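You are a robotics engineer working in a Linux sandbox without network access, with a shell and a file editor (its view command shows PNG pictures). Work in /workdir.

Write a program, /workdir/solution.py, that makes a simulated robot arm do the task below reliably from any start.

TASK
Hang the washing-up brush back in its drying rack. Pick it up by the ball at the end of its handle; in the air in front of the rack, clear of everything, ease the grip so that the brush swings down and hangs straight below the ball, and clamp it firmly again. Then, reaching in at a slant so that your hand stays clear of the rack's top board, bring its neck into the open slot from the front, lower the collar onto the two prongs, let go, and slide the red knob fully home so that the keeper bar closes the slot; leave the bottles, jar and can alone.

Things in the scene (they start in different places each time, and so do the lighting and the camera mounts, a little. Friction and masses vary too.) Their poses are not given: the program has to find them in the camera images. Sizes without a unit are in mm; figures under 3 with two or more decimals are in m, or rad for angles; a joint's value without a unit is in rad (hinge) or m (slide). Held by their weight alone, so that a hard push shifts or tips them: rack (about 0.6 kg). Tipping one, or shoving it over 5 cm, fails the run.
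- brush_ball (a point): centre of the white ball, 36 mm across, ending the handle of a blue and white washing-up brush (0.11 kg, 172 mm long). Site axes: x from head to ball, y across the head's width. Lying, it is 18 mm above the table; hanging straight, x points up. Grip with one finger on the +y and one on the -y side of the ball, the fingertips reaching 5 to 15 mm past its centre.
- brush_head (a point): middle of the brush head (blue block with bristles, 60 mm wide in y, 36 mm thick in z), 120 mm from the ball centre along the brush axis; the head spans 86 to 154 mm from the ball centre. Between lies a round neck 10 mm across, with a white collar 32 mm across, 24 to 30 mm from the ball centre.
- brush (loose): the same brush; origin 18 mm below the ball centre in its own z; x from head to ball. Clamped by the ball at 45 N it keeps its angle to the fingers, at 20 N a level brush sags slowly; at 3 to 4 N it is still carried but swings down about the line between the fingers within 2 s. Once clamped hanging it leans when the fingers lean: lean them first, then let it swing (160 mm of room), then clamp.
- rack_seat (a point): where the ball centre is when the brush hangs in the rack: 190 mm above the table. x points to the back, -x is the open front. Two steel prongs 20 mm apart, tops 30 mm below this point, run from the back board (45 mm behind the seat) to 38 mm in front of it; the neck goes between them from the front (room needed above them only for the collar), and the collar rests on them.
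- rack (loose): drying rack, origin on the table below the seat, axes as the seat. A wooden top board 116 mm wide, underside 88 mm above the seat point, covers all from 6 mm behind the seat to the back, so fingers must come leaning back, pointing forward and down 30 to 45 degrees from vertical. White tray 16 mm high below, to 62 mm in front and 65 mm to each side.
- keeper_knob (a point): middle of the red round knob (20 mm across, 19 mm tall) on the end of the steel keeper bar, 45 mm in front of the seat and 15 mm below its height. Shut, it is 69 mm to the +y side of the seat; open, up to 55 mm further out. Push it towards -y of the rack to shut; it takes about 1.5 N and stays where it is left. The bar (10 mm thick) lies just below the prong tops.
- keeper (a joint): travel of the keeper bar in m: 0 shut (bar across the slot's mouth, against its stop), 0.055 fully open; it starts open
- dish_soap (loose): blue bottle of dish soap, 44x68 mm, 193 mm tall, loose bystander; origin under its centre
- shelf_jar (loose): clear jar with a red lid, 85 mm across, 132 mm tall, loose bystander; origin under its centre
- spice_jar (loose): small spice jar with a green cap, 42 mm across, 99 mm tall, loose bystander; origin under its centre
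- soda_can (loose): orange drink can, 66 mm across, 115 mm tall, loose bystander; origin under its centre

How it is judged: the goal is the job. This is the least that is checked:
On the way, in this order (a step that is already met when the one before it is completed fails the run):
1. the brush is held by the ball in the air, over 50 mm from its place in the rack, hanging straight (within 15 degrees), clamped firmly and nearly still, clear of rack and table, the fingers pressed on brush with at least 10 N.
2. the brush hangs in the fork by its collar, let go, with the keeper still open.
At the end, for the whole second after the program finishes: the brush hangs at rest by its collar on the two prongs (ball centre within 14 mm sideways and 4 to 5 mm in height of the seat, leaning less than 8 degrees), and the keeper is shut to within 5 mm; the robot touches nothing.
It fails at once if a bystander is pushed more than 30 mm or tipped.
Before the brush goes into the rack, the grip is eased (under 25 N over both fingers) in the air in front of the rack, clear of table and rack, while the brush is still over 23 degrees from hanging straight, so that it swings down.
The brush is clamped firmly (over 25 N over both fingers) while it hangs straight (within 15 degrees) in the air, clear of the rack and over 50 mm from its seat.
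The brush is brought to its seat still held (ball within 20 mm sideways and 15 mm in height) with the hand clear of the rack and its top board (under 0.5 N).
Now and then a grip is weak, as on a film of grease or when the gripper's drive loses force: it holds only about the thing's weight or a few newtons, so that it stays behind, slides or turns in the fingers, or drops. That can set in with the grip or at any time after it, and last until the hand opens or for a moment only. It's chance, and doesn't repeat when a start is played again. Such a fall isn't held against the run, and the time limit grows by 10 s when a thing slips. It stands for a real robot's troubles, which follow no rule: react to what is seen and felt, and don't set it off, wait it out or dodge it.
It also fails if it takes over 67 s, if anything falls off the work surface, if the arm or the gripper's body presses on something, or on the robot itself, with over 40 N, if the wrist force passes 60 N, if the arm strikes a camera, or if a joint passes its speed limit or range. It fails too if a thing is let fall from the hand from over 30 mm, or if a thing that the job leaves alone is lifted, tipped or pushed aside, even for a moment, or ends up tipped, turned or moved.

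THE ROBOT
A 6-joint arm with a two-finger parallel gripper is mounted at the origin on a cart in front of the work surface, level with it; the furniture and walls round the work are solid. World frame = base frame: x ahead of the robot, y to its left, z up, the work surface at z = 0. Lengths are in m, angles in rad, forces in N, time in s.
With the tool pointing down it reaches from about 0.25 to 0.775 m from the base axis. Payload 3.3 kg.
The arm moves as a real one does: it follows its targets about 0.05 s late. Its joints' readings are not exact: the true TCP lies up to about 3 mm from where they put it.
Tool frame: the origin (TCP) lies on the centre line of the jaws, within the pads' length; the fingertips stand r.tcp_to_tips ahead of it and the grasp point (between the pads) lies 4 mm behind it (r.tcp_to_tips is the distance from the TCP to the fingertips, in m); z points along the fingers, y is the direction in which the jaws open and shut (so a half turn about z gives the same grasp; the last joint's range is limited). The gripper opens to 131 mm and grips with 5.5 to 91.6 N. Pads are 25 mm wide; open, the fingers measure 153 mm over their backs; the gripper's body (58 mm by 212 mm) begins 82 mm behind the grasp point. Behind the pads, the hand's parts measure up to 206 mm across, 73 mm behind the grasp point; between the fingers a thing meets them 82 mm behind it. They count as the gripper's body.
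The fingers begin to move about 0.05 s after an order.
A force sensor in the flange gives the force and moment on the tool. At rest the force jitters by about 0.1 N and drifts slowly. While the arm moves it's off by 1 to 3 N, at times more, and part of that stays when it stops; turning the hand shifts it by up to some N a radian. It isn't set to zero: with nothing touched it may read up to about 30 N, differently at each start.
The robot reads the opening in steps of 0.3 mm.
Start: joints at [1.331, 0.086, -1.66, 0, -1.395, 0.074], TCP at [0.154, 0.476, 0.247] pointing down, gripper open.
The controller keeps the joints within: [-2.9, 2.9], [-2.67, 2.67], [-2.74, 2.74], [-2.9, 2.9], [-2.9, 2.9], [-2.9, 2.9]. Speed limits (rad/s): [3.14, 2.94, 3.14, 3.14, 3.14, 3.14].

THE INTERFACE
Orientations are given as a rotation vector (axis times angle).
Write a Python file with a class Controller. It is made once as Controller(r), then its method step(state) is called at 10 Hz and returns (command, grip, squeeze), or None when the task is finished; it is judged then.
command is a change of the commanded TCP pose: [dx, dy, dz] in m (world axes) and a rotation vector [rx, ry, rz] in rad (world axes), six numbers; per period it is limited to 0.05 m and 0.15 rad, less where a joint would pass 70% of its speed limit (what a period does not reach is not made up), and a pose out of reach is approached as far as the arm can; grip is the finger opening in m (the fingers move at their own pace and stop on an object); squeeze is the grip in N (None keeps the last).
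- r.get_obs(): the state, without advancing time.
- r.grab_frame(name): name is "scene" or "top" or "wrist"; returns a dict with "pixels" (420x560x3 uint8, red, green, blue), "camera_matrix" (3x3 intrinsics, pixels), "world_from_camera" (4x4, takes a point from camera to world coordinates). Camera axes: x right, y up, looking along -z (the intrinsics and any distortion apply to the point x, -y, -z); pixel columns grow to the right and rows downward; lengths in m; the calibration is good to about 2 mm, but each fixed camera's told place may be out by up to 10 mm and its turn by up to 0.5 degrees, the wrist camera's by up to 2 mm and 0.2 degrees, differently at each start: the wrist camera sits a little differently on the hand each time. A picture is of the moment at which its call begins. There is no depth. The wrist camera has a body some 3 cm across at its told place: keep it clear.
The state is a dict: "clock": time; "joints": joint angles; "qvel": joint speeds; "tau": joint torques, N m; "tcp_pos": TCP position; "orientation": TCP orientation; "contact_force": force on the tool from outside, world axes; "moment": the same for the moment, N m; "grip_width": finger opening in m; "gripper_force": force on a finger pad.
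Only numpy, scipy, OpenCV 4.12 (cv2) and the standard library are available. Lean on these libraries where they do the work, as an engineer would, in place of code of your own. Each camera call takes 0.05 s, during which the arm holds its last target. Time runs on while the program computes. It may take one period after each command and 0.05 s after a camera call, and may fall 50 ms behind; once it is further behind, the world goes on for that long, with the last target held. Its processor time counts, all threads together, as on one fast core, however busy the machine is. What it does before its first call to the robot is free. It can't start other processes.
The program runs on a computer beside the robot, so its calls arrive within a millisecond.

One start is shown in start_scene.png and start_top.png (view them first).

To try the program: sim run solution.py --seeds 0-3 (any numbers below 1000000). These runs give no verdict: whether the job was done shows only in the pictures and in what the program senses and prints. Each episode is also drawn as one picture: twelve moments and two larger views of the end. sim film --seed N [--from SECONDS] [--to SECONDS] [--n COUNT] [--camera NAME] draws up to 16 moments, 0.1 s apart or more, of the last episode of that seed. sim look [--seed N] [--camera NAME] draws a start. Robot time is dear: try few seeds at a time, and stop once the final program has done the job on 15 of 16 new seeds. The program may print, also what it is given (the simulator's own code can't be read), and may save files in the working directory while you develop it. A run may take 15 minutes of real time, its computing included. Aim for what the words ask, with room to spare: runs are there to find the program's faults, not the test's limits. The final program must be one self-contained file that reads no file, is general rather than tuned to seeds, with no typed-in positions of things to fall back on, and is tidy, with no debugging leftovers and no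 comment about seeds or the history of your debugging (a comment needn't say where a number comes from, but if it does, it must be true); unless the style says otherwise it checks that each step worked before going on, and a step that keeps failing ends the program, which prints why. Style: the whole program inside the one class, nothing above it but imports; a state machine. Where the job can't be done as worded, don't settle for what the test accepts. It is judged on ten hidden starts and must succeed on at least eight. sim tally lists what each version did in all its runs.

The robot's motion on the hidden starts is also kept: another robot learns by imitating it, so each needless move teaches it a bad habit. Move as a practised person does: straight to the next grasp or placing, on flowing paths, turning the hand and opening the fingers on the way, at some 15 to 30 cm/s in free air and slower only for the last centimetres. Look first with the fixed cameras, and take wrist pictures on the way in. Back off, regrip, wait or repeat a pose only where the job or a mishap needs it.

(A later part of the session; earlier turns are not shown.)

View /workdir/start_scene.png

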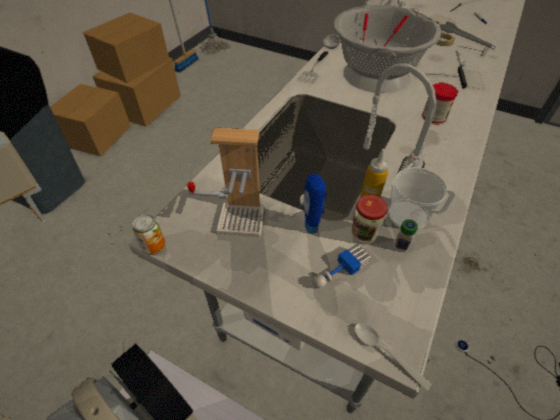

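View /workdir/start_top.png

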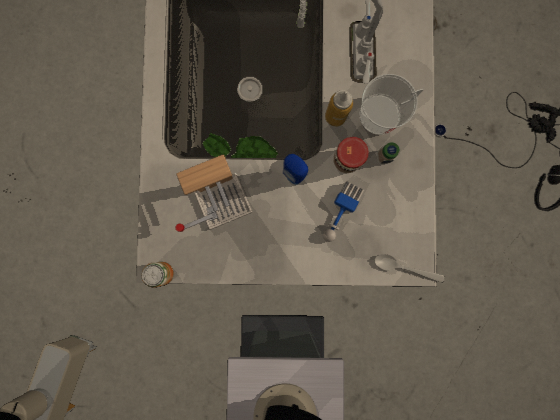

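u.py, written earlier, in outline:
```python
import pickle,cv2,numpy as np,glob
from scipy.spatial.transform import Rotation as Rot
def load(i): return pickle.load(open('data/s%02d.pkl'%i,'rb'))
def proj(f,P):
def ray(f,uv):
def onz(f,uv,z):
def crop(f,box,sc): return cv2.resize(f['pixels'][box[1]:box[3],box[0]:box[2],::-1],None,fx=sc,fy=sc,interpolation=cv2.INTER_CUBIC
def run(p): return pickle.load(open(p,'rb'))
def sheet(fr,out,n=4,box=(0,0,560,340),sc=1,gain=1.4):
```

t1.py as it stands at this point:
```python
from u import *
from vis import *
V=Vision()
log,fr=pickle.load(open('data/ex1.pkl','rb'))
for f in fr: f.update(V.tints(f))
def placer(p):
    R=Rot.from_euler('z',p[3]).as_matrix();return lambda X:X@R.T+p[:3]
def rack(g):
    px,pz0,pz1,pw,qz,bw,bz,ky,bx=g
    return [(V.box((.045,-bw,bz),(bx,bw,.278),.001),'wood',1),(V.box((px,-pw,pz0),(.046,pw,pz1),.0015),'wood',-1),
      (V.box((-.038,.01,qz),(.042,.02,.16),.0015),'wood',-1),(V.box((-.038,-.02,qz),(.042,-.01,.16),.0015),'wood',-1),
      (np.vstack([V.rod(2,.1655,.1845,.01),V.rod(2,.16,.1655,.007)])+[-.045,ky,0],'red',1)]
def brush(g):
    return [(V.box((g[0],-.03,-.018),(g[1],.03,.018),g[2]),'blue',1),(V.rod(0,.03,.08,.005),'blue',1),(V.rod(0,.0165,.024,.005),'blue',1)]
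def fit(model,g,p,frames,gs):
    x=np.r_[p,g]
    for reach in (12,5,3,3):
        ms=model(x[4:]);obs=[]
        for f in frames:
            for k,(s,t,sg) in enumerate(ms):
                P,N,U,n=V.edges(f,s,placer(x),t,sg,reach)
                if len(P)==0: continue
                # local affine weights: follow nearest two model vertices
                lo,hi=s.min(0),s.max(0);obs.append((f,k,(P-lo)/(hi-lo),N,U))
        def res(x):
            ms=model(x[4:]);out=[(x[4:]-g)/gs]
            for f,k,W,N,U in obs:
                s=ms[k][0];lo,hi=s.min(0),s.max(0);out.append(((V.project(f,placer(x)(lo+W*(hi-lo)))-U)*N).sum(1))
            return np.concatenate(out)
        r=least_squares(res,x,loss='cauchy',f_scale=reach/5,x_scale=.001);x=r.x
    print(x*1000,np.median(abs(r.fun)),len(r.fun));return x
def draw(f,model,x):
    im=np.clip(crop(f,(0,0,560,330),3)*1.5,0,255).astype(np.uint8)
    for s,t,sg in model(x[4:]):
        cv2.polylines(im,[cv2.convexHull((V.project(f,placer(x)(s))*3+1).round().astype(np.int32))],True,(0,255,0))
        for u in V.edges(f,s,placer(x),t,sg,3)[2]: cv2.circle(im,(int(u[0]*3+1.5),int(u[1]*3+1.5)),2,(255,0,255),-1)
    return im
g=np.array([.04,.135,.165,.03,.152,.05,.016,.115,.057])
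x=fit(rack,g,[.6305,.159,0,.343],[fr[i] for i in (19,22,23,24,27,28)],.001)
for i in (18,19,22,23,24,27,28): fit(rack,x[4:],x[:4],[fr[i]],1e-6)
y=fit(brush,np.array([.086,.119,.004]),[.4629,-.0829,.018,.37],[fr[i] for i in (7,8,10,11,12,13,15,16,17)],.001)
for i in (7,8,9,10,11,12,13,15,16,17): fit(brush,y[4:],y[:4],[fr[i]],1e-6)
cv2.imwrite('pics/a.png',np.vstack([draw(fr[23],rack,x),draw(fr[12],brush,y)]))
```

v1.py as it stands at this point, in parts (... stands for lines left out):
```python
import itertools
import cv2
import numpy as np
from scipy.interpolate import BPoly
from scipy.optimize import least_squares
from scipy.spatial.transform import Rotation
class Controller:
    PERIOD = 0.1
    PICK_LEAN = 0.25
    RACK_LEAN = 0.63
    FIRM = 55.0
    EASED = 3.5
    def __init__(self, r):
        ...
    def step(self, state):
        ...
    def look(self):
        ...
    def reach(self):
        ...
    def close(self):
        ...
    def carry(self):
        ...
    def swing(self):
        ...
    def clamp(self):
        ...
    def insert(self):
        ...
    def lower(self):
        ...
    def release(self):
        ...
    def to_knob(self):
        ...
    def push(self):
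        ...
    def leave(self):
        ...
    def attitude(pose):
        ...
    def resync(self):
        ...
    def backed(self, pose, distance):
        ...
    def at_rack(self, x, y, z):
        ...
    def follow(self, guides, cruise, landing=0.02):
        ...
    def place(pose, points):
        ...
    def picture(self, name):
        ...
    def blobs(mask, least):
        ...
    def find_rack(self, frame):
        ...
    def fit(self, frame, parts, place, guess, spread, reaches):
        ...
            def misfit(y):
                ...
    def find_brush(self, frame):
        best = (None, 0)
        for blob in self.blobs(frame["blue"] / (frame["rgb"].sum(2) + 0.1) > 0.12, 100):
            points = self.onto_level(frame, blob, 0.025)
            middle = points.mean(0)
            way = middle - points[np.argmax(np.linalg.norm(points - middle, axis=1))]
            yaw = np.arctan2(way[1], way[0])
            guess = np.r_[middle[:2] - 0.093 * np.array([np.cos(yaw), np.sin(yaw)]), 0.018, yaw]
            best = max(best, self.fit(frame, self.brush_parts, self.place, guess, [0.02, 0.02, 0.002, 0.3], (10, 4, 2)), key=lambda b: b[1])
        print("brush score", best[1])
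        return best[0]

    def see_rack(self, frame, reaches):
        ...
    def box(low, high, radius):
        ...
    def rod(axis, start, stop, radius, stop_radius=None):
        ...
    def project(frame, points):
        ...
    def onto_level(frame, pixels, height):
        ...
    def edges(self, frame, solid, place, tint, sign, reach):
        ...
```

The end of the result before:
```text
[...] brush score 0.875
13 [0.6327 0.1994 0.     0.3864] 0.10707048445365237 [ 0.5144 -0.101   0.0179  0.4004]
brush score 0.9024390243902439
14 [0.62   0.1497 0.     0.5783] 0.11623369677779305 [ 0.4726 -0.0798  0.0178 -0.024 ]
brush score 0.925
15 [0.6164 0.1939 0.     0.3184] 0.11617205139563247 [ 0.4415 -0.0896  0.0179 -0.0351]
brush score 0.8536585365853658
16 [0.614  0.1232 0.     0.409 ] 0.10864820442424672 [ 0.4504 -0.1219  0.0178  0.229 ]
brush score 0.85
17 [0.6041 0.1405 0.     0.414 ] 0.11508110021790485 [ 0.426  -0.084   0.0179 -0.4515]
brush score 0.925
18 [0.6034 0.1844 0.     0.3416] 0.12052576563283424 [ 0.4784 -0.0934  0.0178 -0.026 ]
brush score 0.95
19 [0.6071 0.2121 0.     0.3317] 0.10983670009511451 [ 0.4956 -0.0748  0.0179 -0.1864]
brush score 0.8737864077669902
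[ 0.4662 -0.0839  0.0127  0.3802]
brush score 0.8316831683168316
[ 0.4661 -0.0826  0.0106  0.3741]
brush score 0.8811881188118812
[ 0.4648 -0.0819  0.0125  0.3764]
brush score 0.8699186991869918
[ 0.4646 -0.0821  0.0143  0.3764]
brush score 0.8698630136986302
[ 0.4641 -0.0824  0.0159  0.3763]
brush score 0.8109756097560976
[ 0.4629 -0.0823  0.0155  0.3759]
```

```bash
cd /workdir; sed -i 's/\[0.02, 0.02, 0.002, 0.3\]/[0.02, 0.02, 0.0004, 0.3]/' v1.py; cat v1.py wrap.py > dev.py; sim run dev.py --seeds 4; python3 - <<'E'
from u import *
log,fr=run(sorted(glob.glob('data/run_*'))[-1])
show(log,None,3.5)
sheet([f for f in fr if f['state']=='swing'][:20],'pics/a.png',5,(90,0,410,340))
sheet([f for f in fr if f['state'] not in('swing','look')],'pics/b.png',4,sc=.9)
E
```

View /workdir/pics/a.png

View /workdir/pics/b.png

```text
seed 4: ran (21.95 s)
  peaks (forces smoothed over 0.04 s; joint_speed as a share of its limit): {'wrist_N': 8.33, 'joint_speed': 0.31}
  printed:
    brush score 0.85
    [0.62061041 0.15668344 0.         0.33360577] 0.11516459222812374 [ 0.4514263  -0.07864254  0.01799453  0.35684374]
    brush score 0.839622641509434
    [ 0.46578936 -0.08284561  0.0129327   0.37843724]
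    brush score 0.8709677419354839
    [ 0.46460707 -0.08212837  0.01413337  0.37677899]
    brush score 0.8620689655172413
    [ 0.46397003 -0.08225842  0.01565065  0.37600426]
    10.60 clamp [0.6312 0.1601 0.     0.3347] 0.21 [-0.0464  0.1155] 0.31
    11.55 insert [0.6289 0.1588 0.0025 0.3392] 0.56 [-0.0455  0.1147] 0.57
    12.00 insert [0.6295 0.1588 0.0013 0.336 ] 0.54 [-0.0458  0.115 ] 0.65
    12.45 insert [ 6.298e-01  1.589e-01 -3.000e-04  3.347e-01] 0.41 [-0.0404  0.1301] 0.07
    15.50 to_knob [ 0.6306  0.1588 -0.0029  0.3364] 0.28 [-0.0505  0.1221] 0.15
    15.95 to_knob [ 0.6307  0.1587 -0.0018  0.3412] 0.34 [-0.0455  0.1176] 0.37
    16.40 to_knob [0.6303 0.1581 0.     0.3471] 0.39 [-0.045   0.1163] 0.47
    16.85 to_knob [6.302e-01 1.581e-01 6.000e-04 3.467e-01] 0.33 [-0.0448  0.1162] 0.49
    17.50 push [0.6302 0.1582 0.0007 0.3468] 0.31 [-0.0449  0.1161] 0.47
    17.95 push [6.346e-01 1.524e-01 4.000e-04 3.739e-01] 0.33 [-0.0451  0.1095] 0.44
    18.40 push [6.369e-01 1.493e-01 2.000e-04 3.978e-01] 0.34 [-0.0479  0.1096] 0.11
    18.85 push [6.380e-01 1.476e-01 2.000e-04 4.223e-01] 0.34 [-0.0458  0.1092] 0.11
    19.20 leave [6.411e-01 1.435e-01 2.000e-04 4.617e-01] 0.34 [-0.0408  0.1074] 0.14
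    19.35 leave [6.415e-01 1.430e-01 1.000e-04 4.673e-01] 0.34 [-0.0434  0.1079] 0.14
    19.50 leave [6.415e-01 1.429e-01 1.000e-04 4.676e-01] 0.34 [-0.0454  0.1086] 0.16
    20.45 leave [ 6.418e-01  1.430e-01 -2.000e-04  4.679e-01] 0.37 [-0.0507  0.1156] 0.06
    data/run_5803724469.pkl look@0.0 reach@0.1 close@3.8 carry@4.5 swing@6.2 clamp@10.1 insert@10.8 lower@13.1 release@14.6 to_knob@15.2 push@17.2 leave@19.2 maxcpu 0.129
seed 4 drawn, picture: /workdir/pics/film_22_4.png
1 run
3.50 reach   [462.1 -83.   22.6] [-11.6   1.9  -4.4] [-0.035  0.672 -0.077] w 69.9 f 0.0 q 55.0 cpu 0.000
3.60 reach   [463.3 -82.5  19. ] [-10.9   2.2  -3.7] [-0.04   0.662 -0.078] w 69.9 f 0.0 q 55.0 cpu 0.000
3.70 reach   [464.1 -82.1  16.1] [-12.5   1.5  -3.9] [-0.055  0.709 -0.081] w 69.9 f 0.0 q 55.0 cpu 0.001
3.80 close   [464.3 -81.9  14.2] [-12.5   1.9  -3.8] [-0.024  0.698 -0.072] w 69.9 f 0.0 q 55.0 cpu 0.000
3.90 close   [464.4 -81.8  13.9] [-12.4   2.3  -3.9] [-0.032  0.697 -0.076] w 64.8 f 0.0 q 55.0 cpu 0.000
4.00 close   [464.5 -81.9  14. ] [-12.1   2.   -3.7] [-0.034  0.678 -0.082] w 44.7 f 0.0 q 55.0 cpu 0.000
4.10 close   [464.5 -81.8  14. ] [-12.1   2.2  -3.8] [-0.023  0.641 -0.098] w 34.5 f 55.0 q 55.0 cpu 0.000
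4.20 close   [464.4 -81.9  14. ] [-12.    2.3  -3.6] [-0.038  0.649 -0.105] w 34.5 f 55.0 q 55.0 cpu 0.000
4.30 close   [464.5 -81.8  14. ] [-12.2   2.1  -3.7] [-0.031  0.636 -0.109] w 34.5 f 55.0 q 55.0 cpu 0.001
4.40 close   [464.5 -81.8  14. ] [-11.9   2.   -3.3] [-0.041  0.641 -0.088] w 34.5 f 55.0 q 55.0 cpu 0.000
4.50 carry   [464.4 -81.8  14. ] [-11.9   2.1  -3.9] [-0.04   0.636 -0.085] w 34.5 f 55.0 q 55.0 cpu 0.000
4.60 carry   [464.8 -81.8  15.3] [-11.7   1.6  -6.3] [-0.116  0.732 -0.113] w 34.5 f 55.0 q 55.0 cpu 0.000
4.70 carry   [462.9 -80.5  23.9] [-12.2   1.8  -6.2] [-0.071  0.938 -0.067] w 34.5 f 55.0 q 55.0 cpu 0.000
4.80 carry   [461.3 -80.3  40.5] [-11.    0.3  -4.3] [-0.128  0.818 -0.102] w 34.5 f 55.0 q 55.0 cpu 0.000
4.90 carry   [456.5 -77.8  61.3] [-9.8  2.  -6.2] [-0.111  0.808 -0.078] w 34.5 f 55.0 q 55.0 cpu 0.000
5.00 carry   [449.8 -73.5  84.6] [-11.4   2.4  -5. ] [-0.135  0.845 -0.097] w 34.5 f 55.0 q 55.0 cpu 0.000
5.10 carry   [443.2 -64.5 106.7] [-10.8   2.6  -6.4] [-0.169  0.881 -0.079] w 34.5 f 55.0 q 55.0 cpu 0.000
5.20 carry   [436.5 -51.1 126.1] [-11.7   0.9  -6.7] [-0.169  0.933 -0.071] w 34.5 f 55.0 q 55.0 cpu 0.001
5.30 carry   [429.9 -35.4 143.1] [-11.8   2.3  -5.2] [-0.167  0.993 -0.066] w 34.5 f 55.0 q 55.0 cpu 0.000
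5.40 carry   [423.5 -18.  158.1] [-12.1   1.6  -5.7] [-0.161  1.031 -0.037] w 34.5 f 55.0 q 55.0 cpu 0.000
5.50 carry   [416.    2.  170.8] [-12.    1.3  -5.7] [-0.197  1.121 -0.052] w 34.5 f 55.0 q 55.0 cpu 0.000
5.60 carry   [409.7  21.2 181.9] [-11.5   2.6  -5.8] [-0.205  1.227 -0.038] w 34.5 f 55.0 q 55.0 cpu 0.000
5.70 carry   [405.   37.8 190.9] [-11.3   0.9  -4.1] [-0.204  1.249  0.009] w 34.5 f 55.0 q 55.0 cpu 0.000
5.80 carry   [401.4  51.  197.2] [-11.7   1.4  -4.7] [-0.232  1.293 -0.004] w 34.5 f 55.0 q 55.0 cpu 0.000
5.90 carry   [398.7  61.3 201.4] [-13.3   1.3  -6. ] [-0.21   1.331 -0.004] w 34.5 f 55.0 q 55.0 cpu 0.000
6.00 carry   [396.7  69.3 204.5] [-12.4   0.9  -6.9] [-0.245  1.369 -0.001] w 34.5 f 55.0 q 55.0 cpu 0.000
6.10 carry   [395.1  75.6 206.9] [-12.3   1.9  -6.4] [-0.299  1.366 -0.021] w 34.5 f 55.0 q 55.0 cpu 0.000
6.20 swing   [394.2  79.  208.1] [-11.8   2.2  -5.9] [-0.241  1.352  0.012] w 34.5 f 55.0 q 55.0 cpu 0.031
6.35 swing   [394.4  79.  207.8] [-12.3   0.4  -5.5] [-0.297  1.346 -0.035] w 34.5 f 55.0 q 55.0 cpu 0.027
6.50 swing   [394.2  78.8 207.2] [-12.1   1.3  -6. ] [-0.292  1.352 -0.025] w 34.5 f 55.0 q 3.5 cpu 0.027
6.65 swing   [394.2  78.6 206.5] [-11.6   1.   -4.6] [-0.212  1.119 -0.035] w 35.4 f 5.5 q 3.5 cpu 0.049
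6.80 swing   [394.   78.6 205.7] [-12.    1.7  -7.6] [-0.324  1.482 -0.036] w 35.4 f 5.5 q 3.5 cpu 0.032
6.95 swing   [393.8  78.5 205.2] [-11.6   1.2  -5. ] [-0.23   1.219 -0.023] w 35.4 f 5.5 q 3.5 cpu 0.029
7.10 swing   [393.8  78.4 205.2] [-12.4   0.6  -5.9] [-0.286  1.38  -0.022] w 35.4 f 5.5 q 3.5 cpu 0.026
7.25 swing   [393.8  78.4 205.2] [-10.6   1.5  -6.2] [-0.201  1.122 -0.013] w 35.4 f 5.5 q 3.5 cpu 0.020
7.40 swing   [393.8  78.4 205.2] [-10.7   1.3  -5.5] [-0.207  1.132 -0.022] w 35.4 f 5.5 q 3.5 cpu 0.027
7.55 swing   [393.8  78.4 205.2] [-11.5   1.2  -6.5] [-0.266  1.332 -0.018] w 35.4 f 5.5 q 3.5 cpu 0.028
7.70 swing   [393.8  78.4 205.2] [-11.9   1.1  -6. ] [-0.27   1.319 -0.019] w 35.4 f 5.5 q 3.5 cpu 0.025
7.85 swing   [393.8  78.4 205.2] [-11.3   1.3  -6.4] [-0.24   1.25  -0.022] w 35.4 f 5.5 q 3.5 cpu 0.020
8.00 swing   [393.8  78.4 205.2] [-11.1   1.5  -6.3] [-0.204  1.173 -0.013] w 35.4 f 5.5 q 3.5 cpu 0.026
8.15 swing   [393.8  78.4 205.2] [-11.6   1.4  -6.4] [-0.256  1.286 -0.03 ] w 35.4 f 5.5 q 3.5 cpu 0.026
8.30 swing   [393.8  78.4 205.2] [-11.4   1.6  -6.4] [-0.246  1.295 -0.015] w 35.4 f 5.5 q 3.5 cpu 0.026
8.45 swing   [393.8  78.4 205.2] [-11.    1.7  -6.5] [-0.228  1.221 -0.024] w 35.4 f 5.5 q 3.5 cpu 0.025
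8.60 swing   [393.8  78.4 205.2] [-11.3   1.2  -6.5] [-0.238  1.274 -0.018] w 35.4 f 5.5 q 3.5 cpu 0.028
8.75 swing   [393.8  78.4 205.2] [-11.1   1.8  -6.6] [-0.227  1.23  -0.023] w 35.4 f 5.5 q 3.5 cpu 0.032
8.90 swing   [393.8  78.4 205.2] [-11.2   1.4  -6.4] [-0.251  1.263 -0.016] w 35.4 f 5.5 q 3.5 cpu 0.029
9.05 swing   [393.8  78.4 205.2] [-11.6   1.7  -6.3] [-0.23   1.253 -0.021] w 35.4 f 5.5 q 3.5 cpu 0.030
9.20 swing   [393.8  78.4 205.2] [-11.2   1.5  -6.1] [-0.236  1.248 -0.029] w 35.4 f 5.5 q 3.5 cpu 0.028
9.35 swing   [393.8  78.4 205.2] [-11.7   1.3  -6.2] [-0.26   1.264 -0.013] w 35.4 f 5.5 q 3.5 cpu 0.028
9.50 swing   [393.8  78.4 205.2] [-11.2   1.2  -6.4] [-0.23   1.247 -0.028] w 35.4 f 5.5 q 3.5 cpu 0.021
9.65 swing   [393.8  78.4 205.2] [-11.4   1.3  -6.2] [-0.244  1.238 -0.035] w 35.4 f 5.5 q 3.5 cpu 0.031
9.80 swing   [393.8  78.4 205.2] [-11.4   1.4  -6.3] [-0.248  1.233 -0.02 ] w 35.4 f 5.5 q 3.5 cpu 0.049
9.95 swing   [393.8  78.4 205.2] [-11.2   0.9  -6.7] [-0.235  1.24  -0.022] w 35.4 f 5.5 q 3.5 cpu 0.032
10.10 clamp   [393.8  78.4 205.2] [-11.    1.4  -6.3] [-0.251  1.255 -0.013] w 35.4 f 5.5 q 55.0 cpu 0.000
10.20 clamp   [393.8  78.4 205.2] [-11.4   1.5  -6.3] [-0.228  1.254 -0.008] w 34.5 f 55.0 q 55.0 cpu 0.000
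10.30 clamp   [393.8  78.4 205.2] [-11.4   1.4  -6.3] [-0.25   1.242 -0.016] w 34.5 f 55.0 q 55.0 cpu 0.000
10.40 clamp   [393.8  78.4 205.2] [-11.3   1.7  -6. ] [-0.233  1.252 -0.027] w 34.5 f 55.0 q 55.0 cpu 0.000
10.50 clamp   [393.8  78.4 205.2] [-11.5   1.   -6.4] [-0.246  1.244 -0.02 ] w 34.5 f 55.0 q 55.0 cpu 0.000
10.60 clamp   [393.8  78.4 205.2] [-11.1   1.2  -6.3] [-0.247  1.25  -0.024] w 34.5 f 55.0 q 55.0 cpu 0.094
10.75 insert  [393.8  78.4 205.2] [-11.4   1.6  -6.4] [-0.247  1.248 -0.016] w 34.5 f 55.0 q 55.0 cpu 0.000
10.85 insert  [395.3  78.6 203.5] [-13.1   2.   -6.4] [-0.246  1.35  -0.012] w 34.5 f 55.0 q 55.0 cpu 0.000
10.95 insert  [403.3  80.2 202.5] [-11.6   1.3  -5.7] [-0.266  1.327 -0.03 ] w 34.5 f 55.0 q 55.0 cpu 0.000
11.05 insert  [416.6  84.2 202.6] [-13.2   2.9  -5.2] [-0.237  1.278 -0.024] w 34.5 f 55.0 q 55.0 cpu 0.000
11.15 insert  [431.  89. 202.] [-11.5   1.3  -5.7] [-0.22   1.272 -0.024] w 34.5 f 55.0 q 55.0 cpu 0.001
11.25 insert  [445.1  93.8 201.4] [-12.7   2.2  -7. ] [-0.21   1.299 -0.017] w 34.5 f 55.0 q 55.0 cpu 0.000
11.35 insert  [459.2  98.6 201.4] [-13.8   1.5  -7.2] [-0.23   1.274 -0.009] w 34.5 f 55.0 q 55.0 cpu 0.002
11.45 insert  [473.4 103.4 201.4] [-11.3   2.9  -6.7] [-0.216  1.26  -0.018] w 34.5 f 55.0 q 55.0 cpu 0.000
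11.55 insert  [487.6 108.2 201.4] [-12.5   2.   -6.9] [-0.243  1.287 -0.031] w 34.5 f 55.0 q 55.0 cpu 0.070
11.70 insert  [501.  113.  201.4] [-14.    1.2  -7.6] [-0.303  1.47  -0.021] w 34.5 f 55.0 q 55.0 cpu 0.000
11.80 insert  [515.2 117.8 203.9] [-11.1   1.6  -5.6] [-0.208  1.236 -0.013] w 34.5 f 55.0 q 55.0 cpu 0.000
11.90 insert  [529.7 122.8 204.2] [-13.2   0.5  -4.9] [-0.232  1.26  -0.024] w 34.5 f 55.0 q 55.0 cpu 0.000
12.00 insert  [543.6 127.6 203.9] [-11.3  -0.3  -6. ] [-0.252  1.297 -0.019] w 34.5 f 55.0 q 55.0 cpu 0.085
12.15 insert  [557.3 132.5 203.8] [-14.5   0.9  -6.1] [-0.268  1.452 -0.003] w 34.5 f 55.0 q 55.0 cpu 0.000
12.25 insert  [571.8 137.5 205.1] [-11.4   3.   -6.9] [-0.235  1.251 -0.028] w 34.5 f 55.0 q 55.0 cpu 0.001
12.35 insert  [586.1 142.3 204.9] [-11.1   1.5  -4.9] [-0.229  1.267 -0.018] w 34.5 f 55.0 q 55.0 cpu 0.001
12.45 insert  [597.5 146.2 204.2] [-11.9   1.3  -7.1] [-0.236  1.279 -0.032] w 34.5 f 55.0 q 55.0 cpu 0.086
12.60 insert  [606.1 149.8 204.5] [-13.5   2.3  -6.5] [-0.247  1.385 -0.013] w 34.5 f 55.0 q 55.0 cpu 0.000
12.70 insert  [613.5 152.7 205.5] [-12.3   2.   -5.6] [-0.219  1.235 -0.02 ] w 34.5 f 55.0 q 55.0 cpu 0.000
12.80 insert  [619.7 155.1 205.3] [-12.3   0.8  -6.8] [-0.246  1.269 -0.02 ] w 34.5 f 55.0 q 55.0 cpu 0.000
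12.90 insert  [623.8 156.6 204.8] [-12.3   1.5  -5.9] [-0.239  1.29  -0.003] w 34.5 f 55.0 q 55.0 cpu 0.001
13.00 insert  [626.9 157.8 204.7] [-11.7   1.8  -5.9] [-0.242  1.267 -0.001] w 34.5 f 55.0 q 55.0 cpu 0.000
13.10 lower   [629.2 158.6 204.9] [-12.3   2.   -6.3] [-0.225  1.274 -0.021] w 34.5 f 55.0 q 55.0 cpu 0.000
13.20 lower   [630.2 158.9 204.7] [-12.1   2.4  -5.9] [-0.225  1.289 -0.009] w 34.5 f 55.0 q 55.0 cpu 0.000
13.30 lower   [630.8 159.  204.8] [-12.    2.2  -5.2] [-0.231  1.251 -0.016] w 34.5 f 55.0 q 55.0 cpu 0.000
13.40 lower   [631.3 159.2 204.7] [-12.3   2.   -5.7] [-0.228  1.27  -0.013] w 34.5 f 55.0 q 55.0 cpu 0.000
13.50 lower   [631.7 159.2 204.1] [-12.6   1.8  -6.2] [-0.229  1.253 -0.021] w 34.5 f 55.0 q 55.0 cpu 0.000
13.60 lower   [631.1 159.  202.2] [-12.2   1.9  -5.9] [-0.224  1.257 -0.018] w 34.5 f 55.0 q 55.0 cpu 0.000
13.70 lower   [630.5 158.8 200.2] [-12.5   2.4  -6.5] [-0.218  1.296 -0.006] w 34.5 f 55.0 q 55.0 cpu 0.000
13.80 lower   [630.3 158.7 198.9] [-11.8   1.6  -6.4] [-0.227  1.256 -0.02 ] w 34.5 f 55.0 q 55.0 cpu 0.000
13.90 lower   [630.2 158.6 197.7] [-11.9   2.2  -6.2] [-0.212  1.271 -0.011] w 34.5 f 55.0 q 55.0 cpu 0.001
14.00 lower   [630.1 158.6 196.7] [-11.5   2.   -5.6] [-0.22   1.245 -0.03 ] w 34.5 f 55.0 q 55.0 cpu 0.000
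14.10 lower   [630.1 158.6 195.6] [-11.9   1.8  -5.8] [-0.242  1.264 -0.019] w 34.5 f 55.0 q 55.0 cpu 0.000
14.20 lower   [630.  158.7 194.5] [-12.1   1.2  -5.9] [-0.235  1.254 -0.021] w 34.5 f 55.0 q 55.0 cpu 0.000
14.30 lower   [630.  158.7 193.5] [-12.5   1.7  -4.4] [-0.142  1.048 -0.023] w 34.5 f 55.0 q 55.0 cpu 0.000
14.40 lower   [630.5 158.9 193.3] [-13.2   1.5  -1.1] [-0.034  1.004  0.021] w 34.5 f 55.0 q 55.0 cpu 0.025
14.55 release [631.  159.1 193.2] [-13.8   1.6   3. ] [0.065 0.75  0.017] w 34.5 f 55.0 q 55.0 cpu 0.000
14.65 release [631.  159.1 192.7] [-11.4   2.4  -3.2] [-0.147  1.029 -0.003] w 39.6 f 0.0 q 55.0 cpu 0.001
14.75 release [630.1 158.9 191. ] [-12.    1.   -5.5] [-0.207  1.171 -0.006] w 56.0 f 0.0 q 55.0 cpu 0.001
14.85 release [630.1 158.9 190.8] [-12.1   0.7  -4.6] [-0.184  1.151 -0.02 ] w 59.4 f 0.0 q 55.0 cpu 0.000
14.95 release [630.  158.8 190.7] [-12.    1.1  -4.7] [-0.195  1.138 -0.022] w 60.0 f 0.0 q 55.0 cpu 0.000
15.05 release [630.  158.9 190.8] [-11.7   0.7  -5.1] [-0.224  1.149 -0.028] w 60.0 f 0.0 q 55.0 cpu 0.028
15.20 to_knob [630.1 158.8 190.7] [-11.9   0.8  -4.7] [-0.203  1.147 -0.023] w 60.0 f 0.0 q 55.0 cpu 0.000
15.30 to_knob [628.4 158.4 190.3] [-10.7   2.5  -6.3] [-0.198  1.14  -0.022] w 60.0 f 0.0 q 55.0 cpu 0.002
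15.40 to_knob [622.2 156.9 195. ] [-11.5   0.5  -6.6] [-0.188  1.202 -0.008] w 60.0 f 0.0 q 55.0 cpu 0.000
15.50 to_knob [613.1 155.6 208.3] [-12.2   2.   -5.8] [-0.212  1.14  -0.025] w 60.0 f 0.0 q 55.0 cpu 0.077
15.65 to_knob [601.9 159.  225.1] [-10.5   1.6  -5.4] [-0.235  1.04  -0.056] w 60.0 f 0.0 q 55.0 cpu 0.000
15.75 to_knob [589.2 170.6 232.2] [-13.6   0.5  -5.1] [-0.205  1.128 -0.02 ] w 60.0 f 0.0 q 55.0 cpu 0.000
15.85 to_knob [578.8 187.8 235.4] [-12.3   0.7  -3.7] [-0.192  1.118 -0.016] w 60.0 f 0.0 q 55.0 cpu 0.000
15.95 to_knob [569.4 205.7 233.7] [-11.8   0.6  -6.9] [-0.194  1.124 -0.017] w 60.0 f 0.0 q 55.0 cpu 0.071
16.10 to_knob [560.5 222.9 230.6] [-12.2   0.2  -5.6] [-0.251  1.12  -0.085] w 54.9 f 0.0 q 55.0 cpu 0.000
16.20 to_knob [554.4 239.3 229.4] [-13.1   1.8  -5.2] [-0.205  1.105 -0.019] w 34.5 f 0.0 q 55.0 cpu 0.000
16.30 to_knob [547.8 256.2 224.1] [-12.9   0.5  -5.5] [-0.182  1.13  -0.009] w 11.6 f 0.0 q 55.0 cpu 0.000
16.40 to_knob [542.4 270.  216.7] [-12.2   2.   -4.4] [-0.16   1.133 -0.005] w 1.4 f 0.0 q 55.0 cpu 0.079
16.55 to_knob [538.9 279.2 208.8] [-12.2  -0.2  -4.8] [-0.195  1.131 -0.051] w 0.6 f 0.0 q 55.0 cpu 0.000
16.65 to_knob [537.5 284.3 202.7] [-10.7   1.5  -5.2] [-0.174  1.106 -0.01 ] w 0.6 f 0.0 q 55.0 cpu 0.000
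16.75 to_knob [535.9 286.5 194.1] [-12.3   1.4  -5.6] [-0.191  1.178 -0.006] w 0.6 f 0.0 q 55.0 cpu 0.000
16.85 to_knob [535.4 286.9 187.3] [-12.5   1.8  -5. ] [-0.221  1.165 -0.027] w 0.6 f 0.0 q 55.0 cpu 0.088
17.00 to_knob [535.3 286.9 183.5] [-12.9   1.9  -4.3] [-0.168  1.15  -0.011] w 0.6 f 0.0 q 55.0 cpu 0.000
17.10 to_knob [536.6 284.9 181.6] [-12.4   1.5  -5. ] [-0.199  1.148 -0.019] w 0.6 f 0.0 q 55.0 cpu 0.000
17.20 push    [537.7 281.8 179.6] [-11.7   1.4  -4.5] [-0.222  1.123 -0.014] w 0.6 f 0.0 q 55.0 cpu 0.001
17.30 push    [539.  278.6 178.5] [-12.9   2.7  -4.8] [-0.174  1.163 -0.018] w 0.6 f 0.0 q 55.0 cpu 0.000
17.40 push    [540.2 274.5 177.3] [-11.2   1.1  -5.1] [-0.201  1.117 -0.016] w 0.6 f 0.0 q 55.0 cpu 0.000
17.50 push    [541.6 270.3 176.3] [-11.4   2.5  -4.9] [-0.192  1.133 -0.006] w 0.6 f 0.0 q 55.0 cpu 0.083
17.65 push    [542.8 266.7 176.9] [-12.6   2.8  -5.9] [-0.047  1.425  0.154] w 0.6 f 0.6 q 55.0 cpu 0.002
17.75 push    [544.1 263.2 177.6] [-12.2   2.3  -5.9] [-0.072  1.425  0.131] w 0.6 f 0.6 q 55.0 cpu 0.000
17.85 push    [545.7 259.4 178.3] [-13.9   2.9  -5.5] [-0.053  1.453  0.137] w 0.6 f 0.6 q 55.0 cpu 0.000
17.95 push    [547.2 255.5 178.6] [-13.    3.2  -5.8] [-0.053  1.438  0.151] w 0.6 f 0.6 q 55.0 cpu 0.093
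18.10 push    [548.7 251.1 178.5] [-12.9   2.6  -4.5] [0.039 1.261 0.172] w 0.6 f 0.7 q 55.0 cpu 0.000
18.20 push    [550.4 245.9 178.3] [-12.7   1.9  -3.7] [0.047 1.044 0.142] w 0.6 f 0.7 q 55.0 cpu 0.000
18.30 push    [551.8 240.8 177.9] [-13.5   1.3  -5.5] [0.031 1.054 0.157] w 0.6 f 0.7 q 55.0 cpu 0.000
18.40 push    [552.8 236.3 177.3] [-13.8   2.5  -3.1] [0.044 1.069 0.155] w 0.6 f 0.7 q 55.0 cpu 0.081
18.55 push    [553.8 231.3 176.3] [-14.    2.4  -3.5] [0.045 1.067 0.17 ] w 0.6 f 0.7 q 55.0 cpu 0.000
18.65 push    [555.  226.2 176.1] [-13.9   2.8  -3.8] [0.02  1.138 0.155] w 0.6 f 0.7 q 55.0 cpu 0.000
18.75 push    [556.6 221.7 176.1] [-13.5   2.5  -3.7] [-0.039  1.217  0.14 ] w 0.6 f 0.7 q 55.0 cpu 0.000
18.85 push    [557.9 218.5 176.3] [-13.7   2.1  -6.6] [-0.123  1.42   0.117] w 0.6 f 0.6 q 55.0 cpu 0.076
19.00 push    [559.5 216.  177.2] [-13.7   2.5  -5.3] [-0.137  1.439  0.139] w 0.6 f 0.6 q 55.0 cpu 0.002
19.10 push    [560.4 213.4 177.8] [-12.9   2.   -6.2] [-0.151  1.422  0.118] w 0.6 f 0.6 q 55.0 cpu 0.000
19.20 leave   [560.9 210.9 177.9] [-13.5   1.7  -5.7] [-0.156  1.396  0.109] w 0.6 f 0.6 q 55.0 cpu 0.058
19.35 leave   [561.1 210.  178.2] [-12.9   2.3  -5.7] [-0.192  1.309  0.09 ] w 0.6 f 0.4 q 55.0 cpu 0.071
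19.50 leave   [561.  210.  178.3] [-12.6   2.2  -5.6] [-0.189  1.268  0.085] w 0.6 f 0.3 q 55.0 cpu 0.071
19.65 leave   [561.  210.  178.4] [-12.5   2.7  -5.7] [-0.168  1.257  0.092] w 0.6 f 0.3 q 55.0 cpu 0.001
19.75 leave   [560.1 209.6 179.8] [-12.8   1.4  -6.4] [-0.27   1.169 -0.017] w 0.6 f 0.0 q 55.0 cpu 0.000
19.85 leave   [558.5 210.1 185.8] [-12.8  -0.1  -5.7] [-0.282  1.121 -0.033] w 0.6 f 0.0 q 55.0 cpu 0.000
19.95 leave   [556.5 211.7 192. ] [-12.    1.9  -5.9] [-0.22   1.108  0.005] w 0.6 f 0.0 q 55.0 cpu 0.001
20.05 leave   [553.4 213.1 195.9] [-11.3   0.5  -5.3] [-0.279  1.118 -0.016] w 0.6 f 0.0 q 55.0 cpu 0.000
20.15 leave   [549.6 213.9 198.4] [-12.    2.3  -4.9] [-0.255  1.143  0.011] w 0.6 f 0.0 q 55.0 cpu 0.000
20.25 leave   [546.3 214.7 201.5] [-12.    1.5  -5. ] [-0.258  1.141 -0.008] w 0.6 f 0.0 q 55.0 cpu 0.000
20.35 leave   [543.5 215.6 205.3] [-12.7   1.6  -4.7] [-0.243  1.131  0.005] w 0.6 f 0.0 q 55.0 cpu 0.000
20.45 leave   [540.7 216.3 209.2] [-11.2   1.9  -4.7] [-0.228  1.092  0.016] w 0.6 f 0.0 q 55.0 cpu 0.069
```

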